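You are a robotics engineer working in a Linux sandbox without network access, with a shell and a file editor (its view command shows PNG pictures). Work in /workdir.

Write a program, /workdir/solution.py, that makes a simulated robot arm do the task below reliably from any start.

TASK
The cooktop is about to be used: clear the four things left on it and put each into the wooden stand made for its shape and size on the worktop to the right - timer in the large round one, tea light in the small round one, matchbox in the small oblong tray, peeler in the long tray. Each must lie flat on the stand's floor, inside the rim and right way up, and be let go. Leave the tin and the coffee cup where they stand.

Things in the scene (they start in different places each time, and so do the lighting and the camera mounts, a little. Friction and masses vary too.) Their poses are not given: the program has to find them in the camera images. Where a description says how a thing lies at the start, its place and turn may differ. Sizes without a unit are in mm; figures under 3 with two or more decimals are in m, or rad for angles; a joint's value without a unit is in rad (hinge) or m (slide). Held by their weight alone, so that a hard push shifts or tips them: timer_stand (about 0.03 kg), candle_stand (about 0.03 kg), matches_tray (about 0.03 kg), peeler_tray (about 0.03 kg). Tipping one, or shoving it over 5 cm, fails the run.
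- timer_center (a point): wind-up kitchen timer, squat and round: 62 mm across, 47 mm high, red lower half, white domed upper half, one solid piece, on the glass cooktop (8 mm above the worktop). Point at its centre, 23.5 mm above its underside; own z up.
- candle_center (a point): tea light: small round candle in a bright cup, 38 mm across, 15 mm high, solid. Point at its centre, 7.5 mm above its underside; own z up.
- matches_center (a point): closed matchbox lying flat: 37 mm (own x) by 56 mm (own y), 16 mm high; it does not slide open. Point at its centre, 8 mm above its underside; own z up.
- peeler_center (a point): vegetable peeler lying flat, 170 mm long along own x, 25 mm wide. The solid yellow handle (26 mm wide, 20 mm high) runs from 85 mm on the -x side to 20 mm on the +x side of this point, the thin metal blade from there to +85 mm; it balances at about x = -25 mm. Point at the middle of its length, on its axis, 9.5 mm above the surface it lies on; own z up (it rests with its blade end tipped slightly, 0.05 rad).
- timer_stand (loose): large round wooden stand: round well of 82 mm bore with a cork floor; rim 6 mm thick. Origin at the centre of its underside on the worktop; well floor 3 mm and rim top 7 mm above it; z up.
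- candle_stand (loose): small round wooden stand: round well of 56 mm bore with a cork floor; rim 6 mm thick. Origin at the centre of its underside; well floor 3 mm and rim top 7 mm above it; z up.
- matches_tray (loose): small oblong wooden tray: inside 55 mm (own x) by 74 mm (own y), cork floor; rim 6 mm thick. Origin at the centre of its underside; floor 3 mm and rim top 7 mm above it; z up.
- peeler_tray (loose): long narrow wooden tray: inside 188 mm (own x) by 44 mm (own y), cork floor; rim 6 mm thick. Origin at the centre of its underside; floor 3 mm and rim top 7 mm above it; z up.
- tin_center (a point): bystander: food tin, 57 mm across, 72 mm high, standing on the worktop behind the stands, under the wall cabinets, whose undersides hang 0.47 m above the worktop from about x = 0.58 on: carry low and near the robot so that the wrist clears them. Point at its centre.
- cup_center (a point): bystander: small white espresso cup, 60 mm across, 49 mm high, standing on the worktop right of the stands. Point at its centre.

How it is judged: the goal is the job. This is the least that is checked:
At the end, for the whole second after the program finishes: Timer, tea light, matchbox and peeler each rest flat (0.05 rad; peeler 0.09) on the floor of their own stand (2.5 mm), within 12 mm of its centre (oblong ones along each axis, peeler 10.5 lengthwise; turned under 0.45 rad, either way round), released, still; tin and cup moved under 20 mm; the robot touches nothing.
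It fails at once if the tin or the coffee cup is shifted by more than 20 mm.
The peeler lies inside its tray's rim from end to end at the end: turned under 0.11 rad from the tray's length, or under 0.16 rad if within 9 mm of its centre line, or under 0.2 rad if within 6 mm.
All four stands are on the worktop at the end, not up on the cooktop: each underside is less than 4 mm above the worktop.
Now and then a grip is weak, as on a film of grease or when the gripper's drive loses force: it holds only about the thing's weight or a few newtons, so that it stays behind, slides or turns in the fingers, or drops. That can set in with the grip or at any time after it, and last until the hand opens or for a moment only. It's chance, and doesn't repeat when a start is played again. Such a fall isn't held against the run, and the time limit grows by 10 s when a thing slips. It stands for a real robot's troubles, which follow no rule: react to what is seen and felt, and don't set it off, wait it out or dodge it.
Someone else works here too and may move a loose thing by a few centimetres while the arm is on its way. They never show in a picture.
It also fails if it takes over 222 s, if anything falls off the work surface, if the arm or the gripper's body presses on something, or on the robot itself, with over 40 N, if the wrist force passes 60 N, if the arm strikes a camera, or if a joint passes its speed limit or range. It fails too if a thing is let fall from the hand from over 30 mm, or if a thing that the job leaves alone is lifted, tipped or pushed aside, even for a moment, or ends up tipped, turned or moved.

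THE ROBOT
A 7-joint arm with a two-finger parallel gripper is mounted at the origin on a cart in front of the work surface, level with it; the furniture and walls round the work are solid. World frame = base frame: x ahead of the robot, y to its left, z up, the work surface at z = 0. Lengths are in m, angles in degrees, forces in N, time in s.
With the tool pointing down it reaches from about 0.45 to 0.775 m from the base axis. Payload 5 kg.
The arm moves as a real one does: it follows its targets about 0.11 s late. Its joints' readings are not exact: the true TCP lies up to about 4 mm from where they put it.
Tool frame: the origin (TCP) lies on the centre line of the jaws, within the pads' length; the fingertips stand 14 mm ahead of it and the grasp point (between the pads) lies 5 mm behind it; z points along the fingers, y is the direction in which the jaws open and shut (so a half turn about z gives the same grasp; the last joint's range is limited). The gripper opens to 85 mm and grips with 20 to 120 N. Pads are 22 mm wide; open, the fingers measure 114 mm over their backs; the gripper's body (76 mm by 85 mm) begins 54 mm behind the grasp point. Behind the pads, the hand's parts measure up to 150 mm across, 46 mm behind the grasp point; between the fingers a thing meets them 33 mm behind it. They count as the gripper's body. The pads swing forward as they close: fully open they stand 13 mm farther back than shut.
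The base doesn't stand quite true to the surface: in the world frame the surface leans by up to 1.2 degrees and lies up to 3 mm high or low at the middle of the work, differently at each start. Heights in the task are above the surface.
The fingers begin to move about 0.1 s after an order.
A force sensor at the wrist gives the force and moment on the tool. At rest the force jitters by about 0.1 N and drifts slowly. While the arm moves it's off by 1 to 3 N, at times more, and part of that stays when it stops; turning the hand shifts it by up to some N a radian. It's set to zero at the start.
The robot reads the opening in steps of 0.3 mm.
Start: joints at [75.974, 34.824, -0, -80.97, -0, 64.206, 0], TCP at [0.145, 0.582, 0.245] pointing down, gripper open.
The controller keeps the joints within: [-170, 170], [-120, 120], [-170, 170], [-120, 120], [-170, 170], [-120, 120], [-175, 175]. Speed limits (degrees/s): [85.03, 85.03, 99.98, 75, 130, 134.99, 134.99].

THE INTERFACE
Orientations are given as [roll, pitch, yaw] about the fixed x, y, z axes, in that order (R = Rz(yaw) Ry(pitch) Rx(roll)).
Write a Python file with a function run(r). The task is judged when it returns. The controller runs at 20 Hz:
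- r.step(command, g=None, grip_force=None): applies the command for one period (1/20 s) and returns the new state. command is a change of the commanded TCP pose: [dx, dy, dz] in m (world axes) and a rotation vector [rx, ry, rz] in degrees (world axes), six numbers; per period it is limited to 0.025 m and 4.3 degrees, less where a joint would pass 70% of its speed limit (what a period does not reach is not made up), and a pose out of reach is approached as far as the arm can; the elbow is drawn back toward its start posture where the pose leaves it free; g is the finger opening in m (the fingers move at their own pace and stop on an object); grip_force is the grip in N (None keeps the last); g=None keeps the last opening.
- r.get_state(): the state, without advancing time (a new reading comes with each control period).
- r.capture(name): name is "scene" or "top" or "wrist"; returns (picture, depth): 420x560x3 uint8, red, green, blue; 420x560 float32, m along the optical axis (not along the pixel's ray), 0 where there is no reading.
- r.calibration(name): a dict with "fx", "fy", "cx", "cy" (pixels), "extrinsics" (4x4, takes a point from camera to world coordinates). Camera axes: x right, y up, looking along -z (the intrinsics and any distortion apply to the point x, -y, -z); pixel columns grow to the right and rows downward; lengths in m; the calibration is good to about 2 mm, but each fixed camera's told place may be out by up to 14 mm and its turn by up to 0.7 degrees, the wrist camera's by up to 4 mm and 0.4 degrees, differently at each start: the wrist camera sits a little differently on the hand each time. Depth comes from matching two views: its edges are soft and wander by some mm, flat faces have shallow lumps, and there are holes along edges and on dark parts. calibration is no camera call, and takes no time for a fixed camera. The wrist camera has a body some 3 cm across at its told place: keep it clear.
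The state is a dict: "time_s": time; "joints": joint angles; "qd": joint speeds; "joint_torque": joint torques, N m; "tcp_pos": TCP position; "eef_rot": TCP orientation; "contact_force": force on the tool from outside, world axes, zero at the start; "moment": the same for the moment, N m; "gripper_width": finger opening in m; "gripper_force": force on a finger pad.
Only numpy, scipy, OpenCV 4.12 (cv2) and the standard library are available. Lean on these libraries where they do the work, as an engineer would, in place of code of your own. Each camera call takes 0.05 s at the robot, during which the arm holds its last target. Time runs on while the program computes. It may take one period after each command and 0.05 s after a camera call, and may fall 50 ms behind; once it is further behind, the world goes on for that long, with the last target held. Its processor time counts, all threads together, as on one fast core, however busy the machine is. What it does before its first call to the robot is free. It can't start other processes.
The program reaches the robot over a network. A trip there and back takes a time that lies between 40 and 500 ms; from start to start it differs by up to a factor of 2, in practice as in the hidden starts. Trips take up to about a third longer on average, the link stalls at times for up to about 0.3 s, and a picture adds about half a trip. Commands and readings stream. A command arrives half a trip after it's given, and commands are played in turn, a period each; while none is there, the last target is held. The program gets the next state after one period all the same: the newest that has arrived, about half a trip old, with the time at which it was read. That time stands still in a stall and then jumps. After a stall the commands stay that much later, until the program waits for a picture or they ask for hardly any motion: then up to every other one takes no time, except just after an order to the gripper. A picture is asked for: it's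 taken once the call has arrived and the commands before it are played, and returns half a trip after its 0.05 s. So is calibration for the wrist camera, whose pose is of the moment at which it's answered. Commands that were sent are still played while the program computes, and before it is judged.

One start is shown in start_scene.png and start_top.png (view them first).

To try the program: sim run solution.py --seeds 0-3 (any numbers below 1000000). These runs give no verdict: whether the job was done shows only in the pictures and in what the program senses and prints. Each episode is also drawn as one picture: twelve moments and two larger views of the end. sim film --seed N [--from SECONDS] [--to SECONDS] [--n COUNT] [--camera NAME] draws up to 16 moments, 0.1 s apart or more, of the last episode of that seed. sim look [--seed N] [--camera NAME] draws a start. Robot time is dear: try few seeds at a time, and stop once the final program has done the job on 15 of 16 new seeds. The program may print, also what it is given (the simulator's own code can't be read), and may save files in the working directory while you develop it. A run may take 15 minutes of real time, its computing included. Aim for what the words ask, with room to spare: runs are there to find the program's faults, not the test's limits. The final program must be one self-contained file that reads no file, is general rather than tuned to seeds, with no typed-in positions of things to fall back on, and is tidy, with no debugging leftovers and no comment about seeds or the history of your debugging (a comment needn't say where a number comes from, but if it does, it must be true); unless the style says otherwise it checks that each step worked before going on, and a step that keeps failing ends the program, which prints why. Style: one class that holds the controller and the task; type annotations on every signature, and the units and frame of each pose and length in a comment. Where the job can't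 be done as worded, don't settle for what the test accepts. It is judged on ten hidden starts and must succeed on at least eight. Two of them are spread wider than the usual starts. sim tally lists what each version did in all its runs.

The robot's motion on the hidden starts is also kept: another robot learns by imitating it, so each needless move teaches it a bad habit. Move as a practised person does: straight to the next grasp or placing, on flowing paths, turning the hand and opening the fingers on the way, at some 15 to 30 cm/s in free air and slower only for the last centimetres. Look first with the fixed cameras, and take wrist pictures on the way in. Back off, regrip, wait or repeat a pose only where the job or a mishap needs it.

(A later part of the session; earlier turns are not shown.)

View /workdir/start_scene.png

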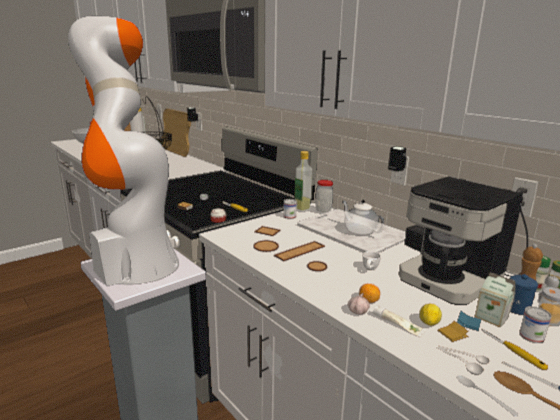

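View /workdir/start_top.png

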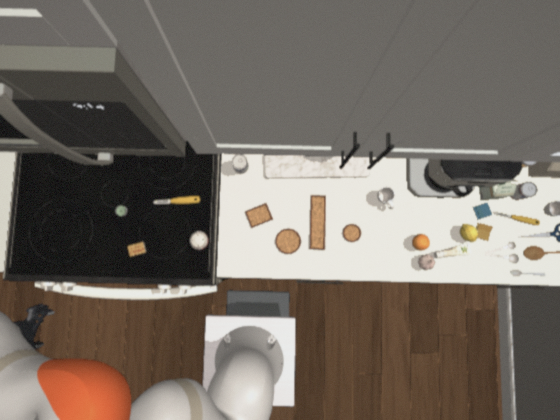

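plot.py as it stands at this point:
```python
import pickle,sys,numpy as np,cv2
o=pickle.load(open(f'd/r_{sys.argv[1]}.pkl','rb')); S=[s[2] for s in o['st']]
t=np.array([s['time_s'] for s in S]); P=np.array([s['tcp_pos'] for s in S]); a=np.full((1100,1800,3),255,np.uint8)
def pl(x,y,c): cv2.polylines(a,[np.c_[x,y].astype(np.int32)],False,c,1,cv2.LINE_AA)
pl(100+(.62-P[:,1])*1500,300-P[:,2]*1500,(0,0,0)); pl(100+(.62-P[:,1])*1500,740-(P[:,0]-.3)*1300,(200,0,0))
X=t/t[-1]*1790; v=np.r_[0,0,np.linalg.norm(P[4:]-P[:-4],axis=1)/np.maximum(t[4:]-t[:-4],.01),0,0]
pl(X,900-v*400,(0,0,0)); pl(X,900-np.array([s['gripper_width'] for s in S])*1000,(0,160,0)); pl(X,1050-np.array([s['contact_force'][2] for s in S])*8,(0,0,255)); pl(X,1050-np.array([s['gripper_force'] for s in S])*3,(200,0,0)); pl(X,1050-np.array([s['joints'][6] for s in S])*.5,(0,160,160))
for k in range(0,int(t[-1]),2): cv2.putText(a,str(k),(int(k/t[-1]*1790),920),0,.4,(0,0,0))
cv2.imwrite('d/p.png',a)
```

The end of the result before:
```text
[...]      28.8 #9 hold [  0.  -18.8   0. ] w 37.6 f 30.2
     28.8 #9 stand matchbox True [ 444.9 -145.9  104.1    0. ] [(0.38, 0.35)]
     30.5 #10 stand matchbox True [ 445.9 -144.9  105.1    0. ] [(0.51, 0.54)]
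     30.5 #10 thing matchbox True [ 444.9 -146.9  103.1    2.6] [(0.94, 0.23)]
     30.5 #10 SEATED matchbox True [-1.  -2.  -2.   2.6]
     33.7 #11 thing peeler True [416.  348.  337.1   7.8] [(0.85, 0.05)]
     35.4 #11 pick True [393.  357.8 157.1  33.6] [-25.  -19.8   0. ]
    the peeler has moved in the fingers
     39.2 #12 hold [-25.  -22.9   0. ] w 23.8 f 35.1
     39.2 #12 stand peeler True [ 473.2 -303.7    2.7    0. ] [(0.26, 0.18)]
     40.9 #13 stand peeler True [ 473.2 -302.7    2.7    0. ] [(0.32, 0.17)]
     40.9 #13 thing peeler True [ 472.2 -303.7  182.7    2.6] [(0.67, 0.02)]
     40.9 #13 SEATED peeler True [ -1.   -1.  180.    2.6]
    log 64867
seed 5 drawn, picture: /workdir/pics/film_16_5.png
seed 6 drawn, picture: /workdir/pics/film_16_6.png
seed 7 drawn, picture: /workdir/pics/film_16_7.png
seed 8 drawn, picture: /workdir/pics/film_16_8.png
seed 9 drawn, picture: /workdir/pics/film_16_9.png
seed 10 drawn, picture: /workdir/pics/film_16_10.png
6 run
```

```bash
cd /workdir; sim film --seed 7 --from 22.4 --to 23.9 --n 6 --camera scene; sim look --seed 7 --camera top; ls -t pics | head -3
```

View /workdir/pics/film_16_7.png

```text
picture: /workdir/pics/part_0_7.png
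picture: /workdir/pics/look_1.png
look_1.png
part_0_7.png
film_16_10.png
```

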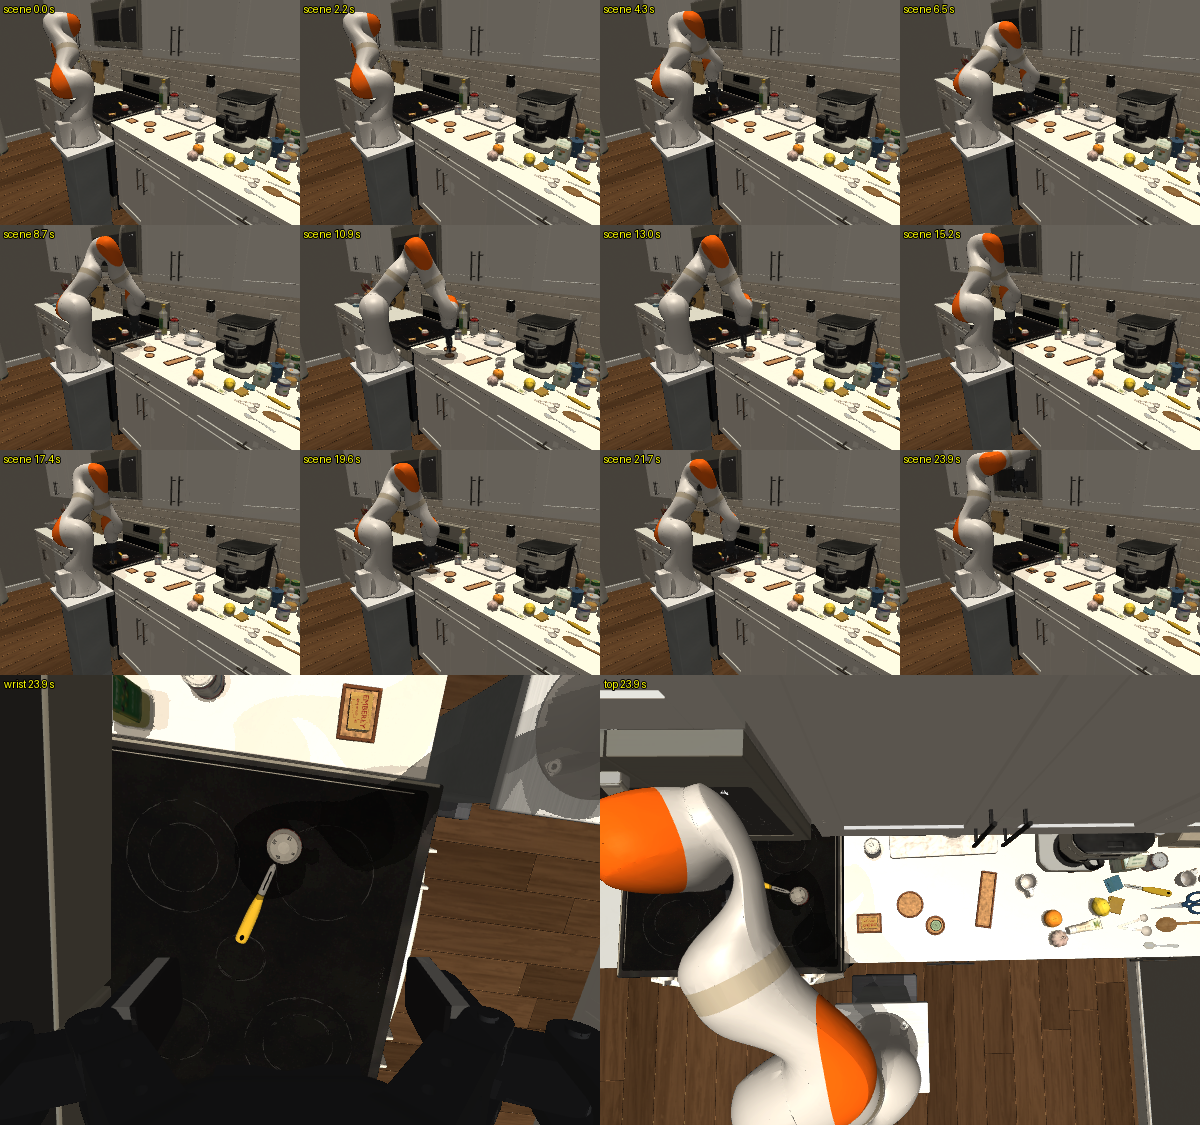

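```bash
cd /workdir; python3 plot.py 27111; cat > tr.py <<'E'
import pickle,sys,numpy as np
o=pickle.load(open(f'd/r_{sys.argv[1]}.pkl','rb')); a,b=map(float,sys.argv[2:4])
print(' | '.join('%.2f z%.0f w%.1f g%.1f f%.1f'%(s['time_s'],s['tcp_pos'][2]*1e3,s['gripper_width']*1e3,s['gripper_force'],s['contact_force'][2]) for c,g,s in o['st'] if a<s['time_s']<b)); print()
E
python3 tr.py 27111 6.8 8.3; python3 tr.py 27111 11.4 12.9;python3 tr.py 27111 16.1 17.2; python3 tr.py 60693 6.3 7.7; python3 tr.py 49382 26 27.4; python3 tr.py 49382 30.2 34.2
python3 - <<'E'
import pickle,glob,numpy as np,solution as S
for f in glob.glob('d/r_*'):
    o=pickle.load(open(f,'rb')); n,im,d,s=o['caps'][-1]; c=o['cal']['top']
    P=c['extrinsics'][:3,3]+S.CooktopClearer.pixel_rays(c)*d[...,None]; p=s['tcp_pos']; e=p[:2]/np.linalg.norm(p[:2])
    u=(P[...,:2]-p[:2])@e; w=(P[...,:2]-p[:2])@[-e[1],e[0]]
    print(f,p.round(3),[int(1e3*(np.percentile(P[...,2][m],90)-p[2]-.286)) if (m:=(abs(u-k)<.006)&(abs(w)<.09)&(P[...,2]>.25)&(P[...,0]<.585)&(d>0)).sum()>5 else None for k in np.arange(-.12,.1,.02)])
E
```

View /workdir/d/p.png

```text
6.85 z27 w48.8 g0.0 f-0.1 | 6.90 z27 w41.3 g0.0 f0.0 | 7.04 z27 w35.9 g29.0 f8.5 | 7.08 z27 w35.9 g29.0 f8.5 | 7.12 z27 w35.9 g29.0 f8.3 | 7.17 z27 w35.6 g24.4 f0.9 | 7.24 z27 w36.4 g5.9 f-0.3 | 7.29 z27 w36.7 g1.7 f-0.1 | 7.34 z27 w36.7 g1.0 f-0.1 | 7.38 z27 w36.7 g1.0 f-0.1 | 7.42 z27 w36.7 g1.0 f0.0 | 7.47 z27 w36.7 g1.0 f0.1 | 7.53 z27 w36.7 g1.0 f-0.1 | 7.58 z27 w36.7 g1.0 f-0.5 | 7.63 z28 w36.7 g0.8 f-1.3 | 7.69 z31 w36.4 g0.7 f-1.2 | 7.74 z34 w36.2 g1.0 f-0.3 | 7.79 z39 w34.4 g0.0 f0.7 | 7.84 z43 w26.7 g0.0 f0.8 | 7.89 z46 w18.7 g0.0 f0.4 | 7.94 z49 w10.6 g0.0 f0.1 | 7.97 z50 w5.2 g0.0 f1.0 | 8.03 z52 w0.3 g0.0 f0.2 | 8.07 z53 w0.0 g0.0 f-0.4 | 8.12 z54 w0.0 g0.0 f0.3 | 8.18 z55 w0.0 g0.0 f0.7 | 8.22 z56 w0.0 g0.0 f0.6 | 8.23 z56 w0.0 g0.0 f0.8 | 8.27 z57 w0.0 g0.0 f0.4

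11.41 z27 w59.7 g0.0 f-0.3 | 11.51 z26 w45.1 g0.0 f-0.1 | 11.56 z27 w37.6 g0.0 f-0.2 | 11.60 z27 w35.3 g28.8 f10.6 | 11.65 z27 w35.3 g29.1 f8.5 | 11.70 z27 w35.3 g29.1 f8.7 | 11.77 z27 w35.3 g30.3 f1.7 | 11.82 z27 w35.3 g30.8 f4.1 | 11.85 z27 w36.2 g9.4 f0.4 | 11.86 z27 w36.2 g7.5 f0.4 | 11.91 z27 w36.7 g1.5 f-0.0 | 11.96 z27 w36.7 g0.9 f0.0 | 12.07 z26 w36.7 g0.8 f0.0 | 12.12 z26 w36.7 g0.8 f0.1 | 12.14 z26 w36.7 g0.8 f0.1 | 12.19 z26 w36.7 g0.8 f-0.1 | 12.24 z27 w36.7 g0.8 f-0.4 | 12.32 z28 w36.7 g0.6 f-0.8 | 12.38 z30 w36.7 g0.4 f-0.9 | 12.43 z33 w36.4 g0.5 f-0.9 | 12.43 z33 w36.4 g0.5 f-0.9 | 12.45 z35 w36.2 g0.6 f0.2 | 12.50 z40 w32.7 g0.0 f0.7 | 12.55 z44 w24.7 g0.0 f0.2 | 12.67 z50 w6.0 g0.0 f0.4 | 12.72 z51 w0.3 g0.0 f0.1 | 12.72 z51 w0.3 g0.0 f0.1 | 12.74 z52 w0.0 g0.0 f-0.2 | 12.79 z53 w0.0 g0.0 f1.0 | 12.84 z54 w0.0 g0.0 f1.0

16.15 z27 w57.4 g0.0 f-0.4 | 16.23 z27 w46.5 g0.0 f0.0 | 16.27 z27 w38.7 g0.0 f-0.1 | 16.32 z27 w35.3 g28.8 f11.4 | 16.40 z27 w35.3 g29.0 f9.1 | 16.45 z27 w35.3 g29.0 f9.0 | 16.49 z27 w35.3 g29.0 f9.0 | 16.54 z27 w35.3 g29.0 f9.0 | 16.59 z27 w35.3 g29.0 f9.2 | 16.62 z27 w35.3 g29.0 f9.0 | 16.65 z27 w35.3 g29.0 f9.1 | 16.70 z27 w35.3 g29.0 f9.1 | 16.75 z27 w35.3 g29.0 f9.2 | 16.85 z27 w35.3 g29.0 f8.1 | 16.90 z27 w35.3 g29.8 f-1.1 | 16.92 z27 w35.3 g29.8 f-1.1 | 16.97 z29 w35.3 g29.8 f-1.3 | 17.02 z32 w35.3 g29.8 f-0.5 | 17.05 z35 w35.3 g29.8 f-0.2 | 17.09 z39 w35.3 g29.8 f0.9 | 17.14 z43 w35.3 g29.8 f0.7 | 17.19 z47 w35.3 g29.8 f1.1

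6.34 z28 w57.4 g0.0 f-0.4 | 6.39 z28 w50.2 g0.0 f-0.1 | 6.44 z27 w42.8 g0.0 f-0.1 | 6.49 z28 w37.6 g28.8 f14.5 | 6.52 z28 w37.6 g29.2 f8.6 | 6.57 z28 w37.6 g29.3 f8.8 | 6.62 z28 w37.6 g29.3 f8.8 | 6.69 z27 w37.6 g31.5 f2.4 | 6.74 z27 w38.2 g10.5 f-0.3 | 6.78 z27 w38.2 g3.3 f0.1 | 6.82 z27 w38.5 g1.3 f0.0 | 6.87 z27 w38.5 g1.0 f0.0 | 6.92 z27 w38.5 g0.9 f-0.1 | 6.97 z27 w38.5 g0.9 f0.1 | 7.02 z28 w38.5 g0.9 f-0.5 | 7.07 z28 w38.5 g0.9 f-1.0 | 7.12 z30 w38.5 g0.8 f-0.9 | 7.17 z33 w38.5 g0.5 f-1.2 | 7.23 z38 w37.6 g0.1 f-0.5 | 7.28 z42 w30.7 g0.0 f0.2 | 7.34 z45 w21.2 g0.0 f0.9 | 7.39 z46 w13.2 g0.0 f0.4 | 7.44 z47 w5.2 g0.0 f1.4 | 7.47 z48 w0.9 g0.0 f1.8 | 7.53 z48 w0.0 g0.0 f-0.4 | 7.58 z49 w0.0 g0.0 f-0.1 | 7.62 z49 w0.0 g0.0 f-0.2 | 7.67 z50 w0.0 g0.0 f-0.0

26.04 z33 w49.9 g0.0 f-0.0 | 26.09 z33 w44.2 g0.0 f-0.2 | 26.14 z33 w36.7 g0.0 f-0.1 | 26.19 z33 w29.3 g0.0 f0.1 | 26.25 z33 w24.1 g29.0 f9.9 | 26.30 z33 w24.1 g29.2 f7.5 | 26.35 z33 w24.1 g29.2 f7.5 | 26.39 z33 w24.1 g29.3 f7.8 | 26.44 z33 w24.1 g30.6 f2.9 | 26.49 z33 w24.7 g10.6 f-1.0 | 26.51 z33 w24.7 g7.7 f-0.8 | 26.56 z33 w25.0 g2.8 f-0.2 | 26.65 z33 w25.0 g2.5 f-0.9 | 26.68 z34 w25.0 g2.4 f-0.9 | 26.73 z36 w25.0 g2.3 f-1.4 | 26.77 z38 w25.0 g2.0 f-1.6 | 26.81 z41 w25.0 g1.5 f-1.6 | 26.86 z46 w23.0 g0.0 f-0.7 | 26.94 z56 w9.5 g0.0 f0.8 | 27.00 z61 w0.9 g0.0 f0.8 | 27.05 z64 w0.0 g0.0 f0.4 | 27.10 z66 w0.0 g0.0 f0.9 | 27.15 z66 w0.0 g0.0 f1.0 | 27.18 z67 w0.0 g0.0 f1.4 | 27.23 z67 w0.0 g0.0 f1.0 | 27.29 z66 w0.0 g0.0 f0.2 | 27.35 z66 w0.0 g0.0 f-0.5

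30.22 z33 w37.9 g0.0 f-0.1 | 30.27 z33 w30.4 g0.0 f0.1 | 30.34 z34 w24.1 g29.1 f7.2 | 30.39 z34 w24.1 g29.2 f7.6 | 30.44 z34 w24.1 g29.2 f7.7 | 30.50 z34 w24.1 g29.2 f7.6 | 30.55 z34 w24.1 g29.2 f7.7 | 30.61 z34 w24.1 g29.2 f7.6 | 30.65 z34 w24.1 g29.2 f7.7 | 30.67 z34 w24.1 g29.2 f7.9 | 30.72 z34 w24.1 g29.1 f6.2 | 30.81 z35 w24.1 g29.5 f-1.2 | 30.84 z36 w24.1 g29.5 f-1.8 | 30.89 z39 w24.1 g29.5 f-1.9 | 30.95 z45 w24.1 g29.5 f-1.8 | 31.00 z51 w24.1 g29.5 f0.0 | 31.06 z57 w24.1 g29.5 f0.4 | 31.11 z61 w24.1 g29.5 f0.6 | 31.13 z63 w24.1 g29.5 f1.1 | 31.18 z65 w24.1 g29.5 f0.2 | 31.24 z67 w24.1 g29.5 f-0.3 | 31.29 z67 w24.1 g29.5 f0.1 | 31.35 z67 w24.1 g29.5 f-0.1 | 31.40 z67 w24.1 g29.5 f-1.6 | 31.43 z67 w24.1 g29.5 f-1.2 | 31.48 z67 w24.1 g29.5 f-1.1 | 31.55 z67 w24.1 g29.5 f-0.5 | 31.60 z66 w24.1 g29.5 f-1.4 | 31.61 z66 w24.1 g29.5 f-0.7 | 31.66 z66 w24.1 g29.5 f-2.6 | 31.73 z66 w24.1 g29.5 f-0.6 | 31.78 z66 w24.1 g29.5 f-1.2 | 31.84 z65 w24.1 g29.5 f0.2 | 31.91 z65 w24.1 g29.5 f-0.6 | 31.96 z65 w24.1 g29.5 f-1.1 | 32.00 z65 w24.1 g29.5 f-0.2 | 32.05 z65 w24.1 g29.5 f-1.4 | 32.09 z65 w24.1 g29.5 f-1.4 | 32.14 z64 w24.1 g29.5 f-1.7 | 32.17 z64 w24.1 g29.5 f-2.1 | 32.18 z64 w24.7 g14.6 f-2.2 | 32.23 z64 w24.7 g6.6 f-1.0 | 32.35 z64 w23.5 g32.5 f-0.6 | 32.39 z63 w23.5 g32.5 f-1.8 | 32.44 z63 w23.5 g32.5 f-1.0 | 32.50 z63 w23.5 g32.5 f-0.5 | 32.54 z63 w23.5 g32.5 f-0.4 | 32.54 z63 w23.5 g32.5 f-0.4 | 32.58 z63 w23.5 g32.5 f-0.1 | 33.44 z62 w23.5 g32.5 f-0.8 | 33.49 z62 w23.5 g32.5 f-0.8 | 33.50 z62 w23.5 g32.5 f-0.8 | 33.55 z62 w23.5 g32.5 f-0.8 | 33.62 z62 w23.5 g32.5 f-0.9 | 33.67 z62 w23.5 g32.5 f-0.8 | 33.71 z62 w23.5 g32.5 f-0.5 | 33.76 z61 w23.5 g32.5 f-0.5 | 33.83 z61 w23.5 g32.5 f-1.0 | 33.88 z60 w23.5 g32.5 f-0.3 | 33.93 z59 w23.5 g32.5 f0.4 | 33.94 z59 w23.5 g32.5 f0.5 | 33.94 z59 w23.5 g32.5 f0.5 | 34.06 z52 w23.5 g32.5 f0.5 | 34.11 z47 w23.5 g32.5 f-0.9 | 34.19 z41 w23.5 g32.5 f-0.6

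d/r_84357.pkl [0.424 0.036 0.096] [293, 270, 248, 227, 198, 149, 90, 84, 73, 38, None]
d/r_64867.pkl [ 0.498 -0.303  0.083] [205, 190, 170, 148, 75, 72, 75, 75, 68, 36, None]
d/r_49382.pkl [0.431 0.009 0.083] [313, 277, 252, 229, 196, 144, 74, 71, 63, 29, None]
d/r_27111.pkl [ 0.45  -0.463  0.084] [187, 170, 153, 111, 71, 79, 83, 80, 76, 44, None]
d/r_56546.pkl [ 0.402 -0.319  0.086] [257, 234, 213, 190, 162, 80, 79, 79, 73, 56, None]
d/r_20617.pkl [ 0.435 -0.113  0.081] [315, 286, 262, 241, 213, 180, 90, 85, 79, 59, None]
d/r_60693.pkl [ 0.518 -0.046  0.082] [231, 213, 193, 168, 107, 70, 70, 66, 55, 10, None]
```

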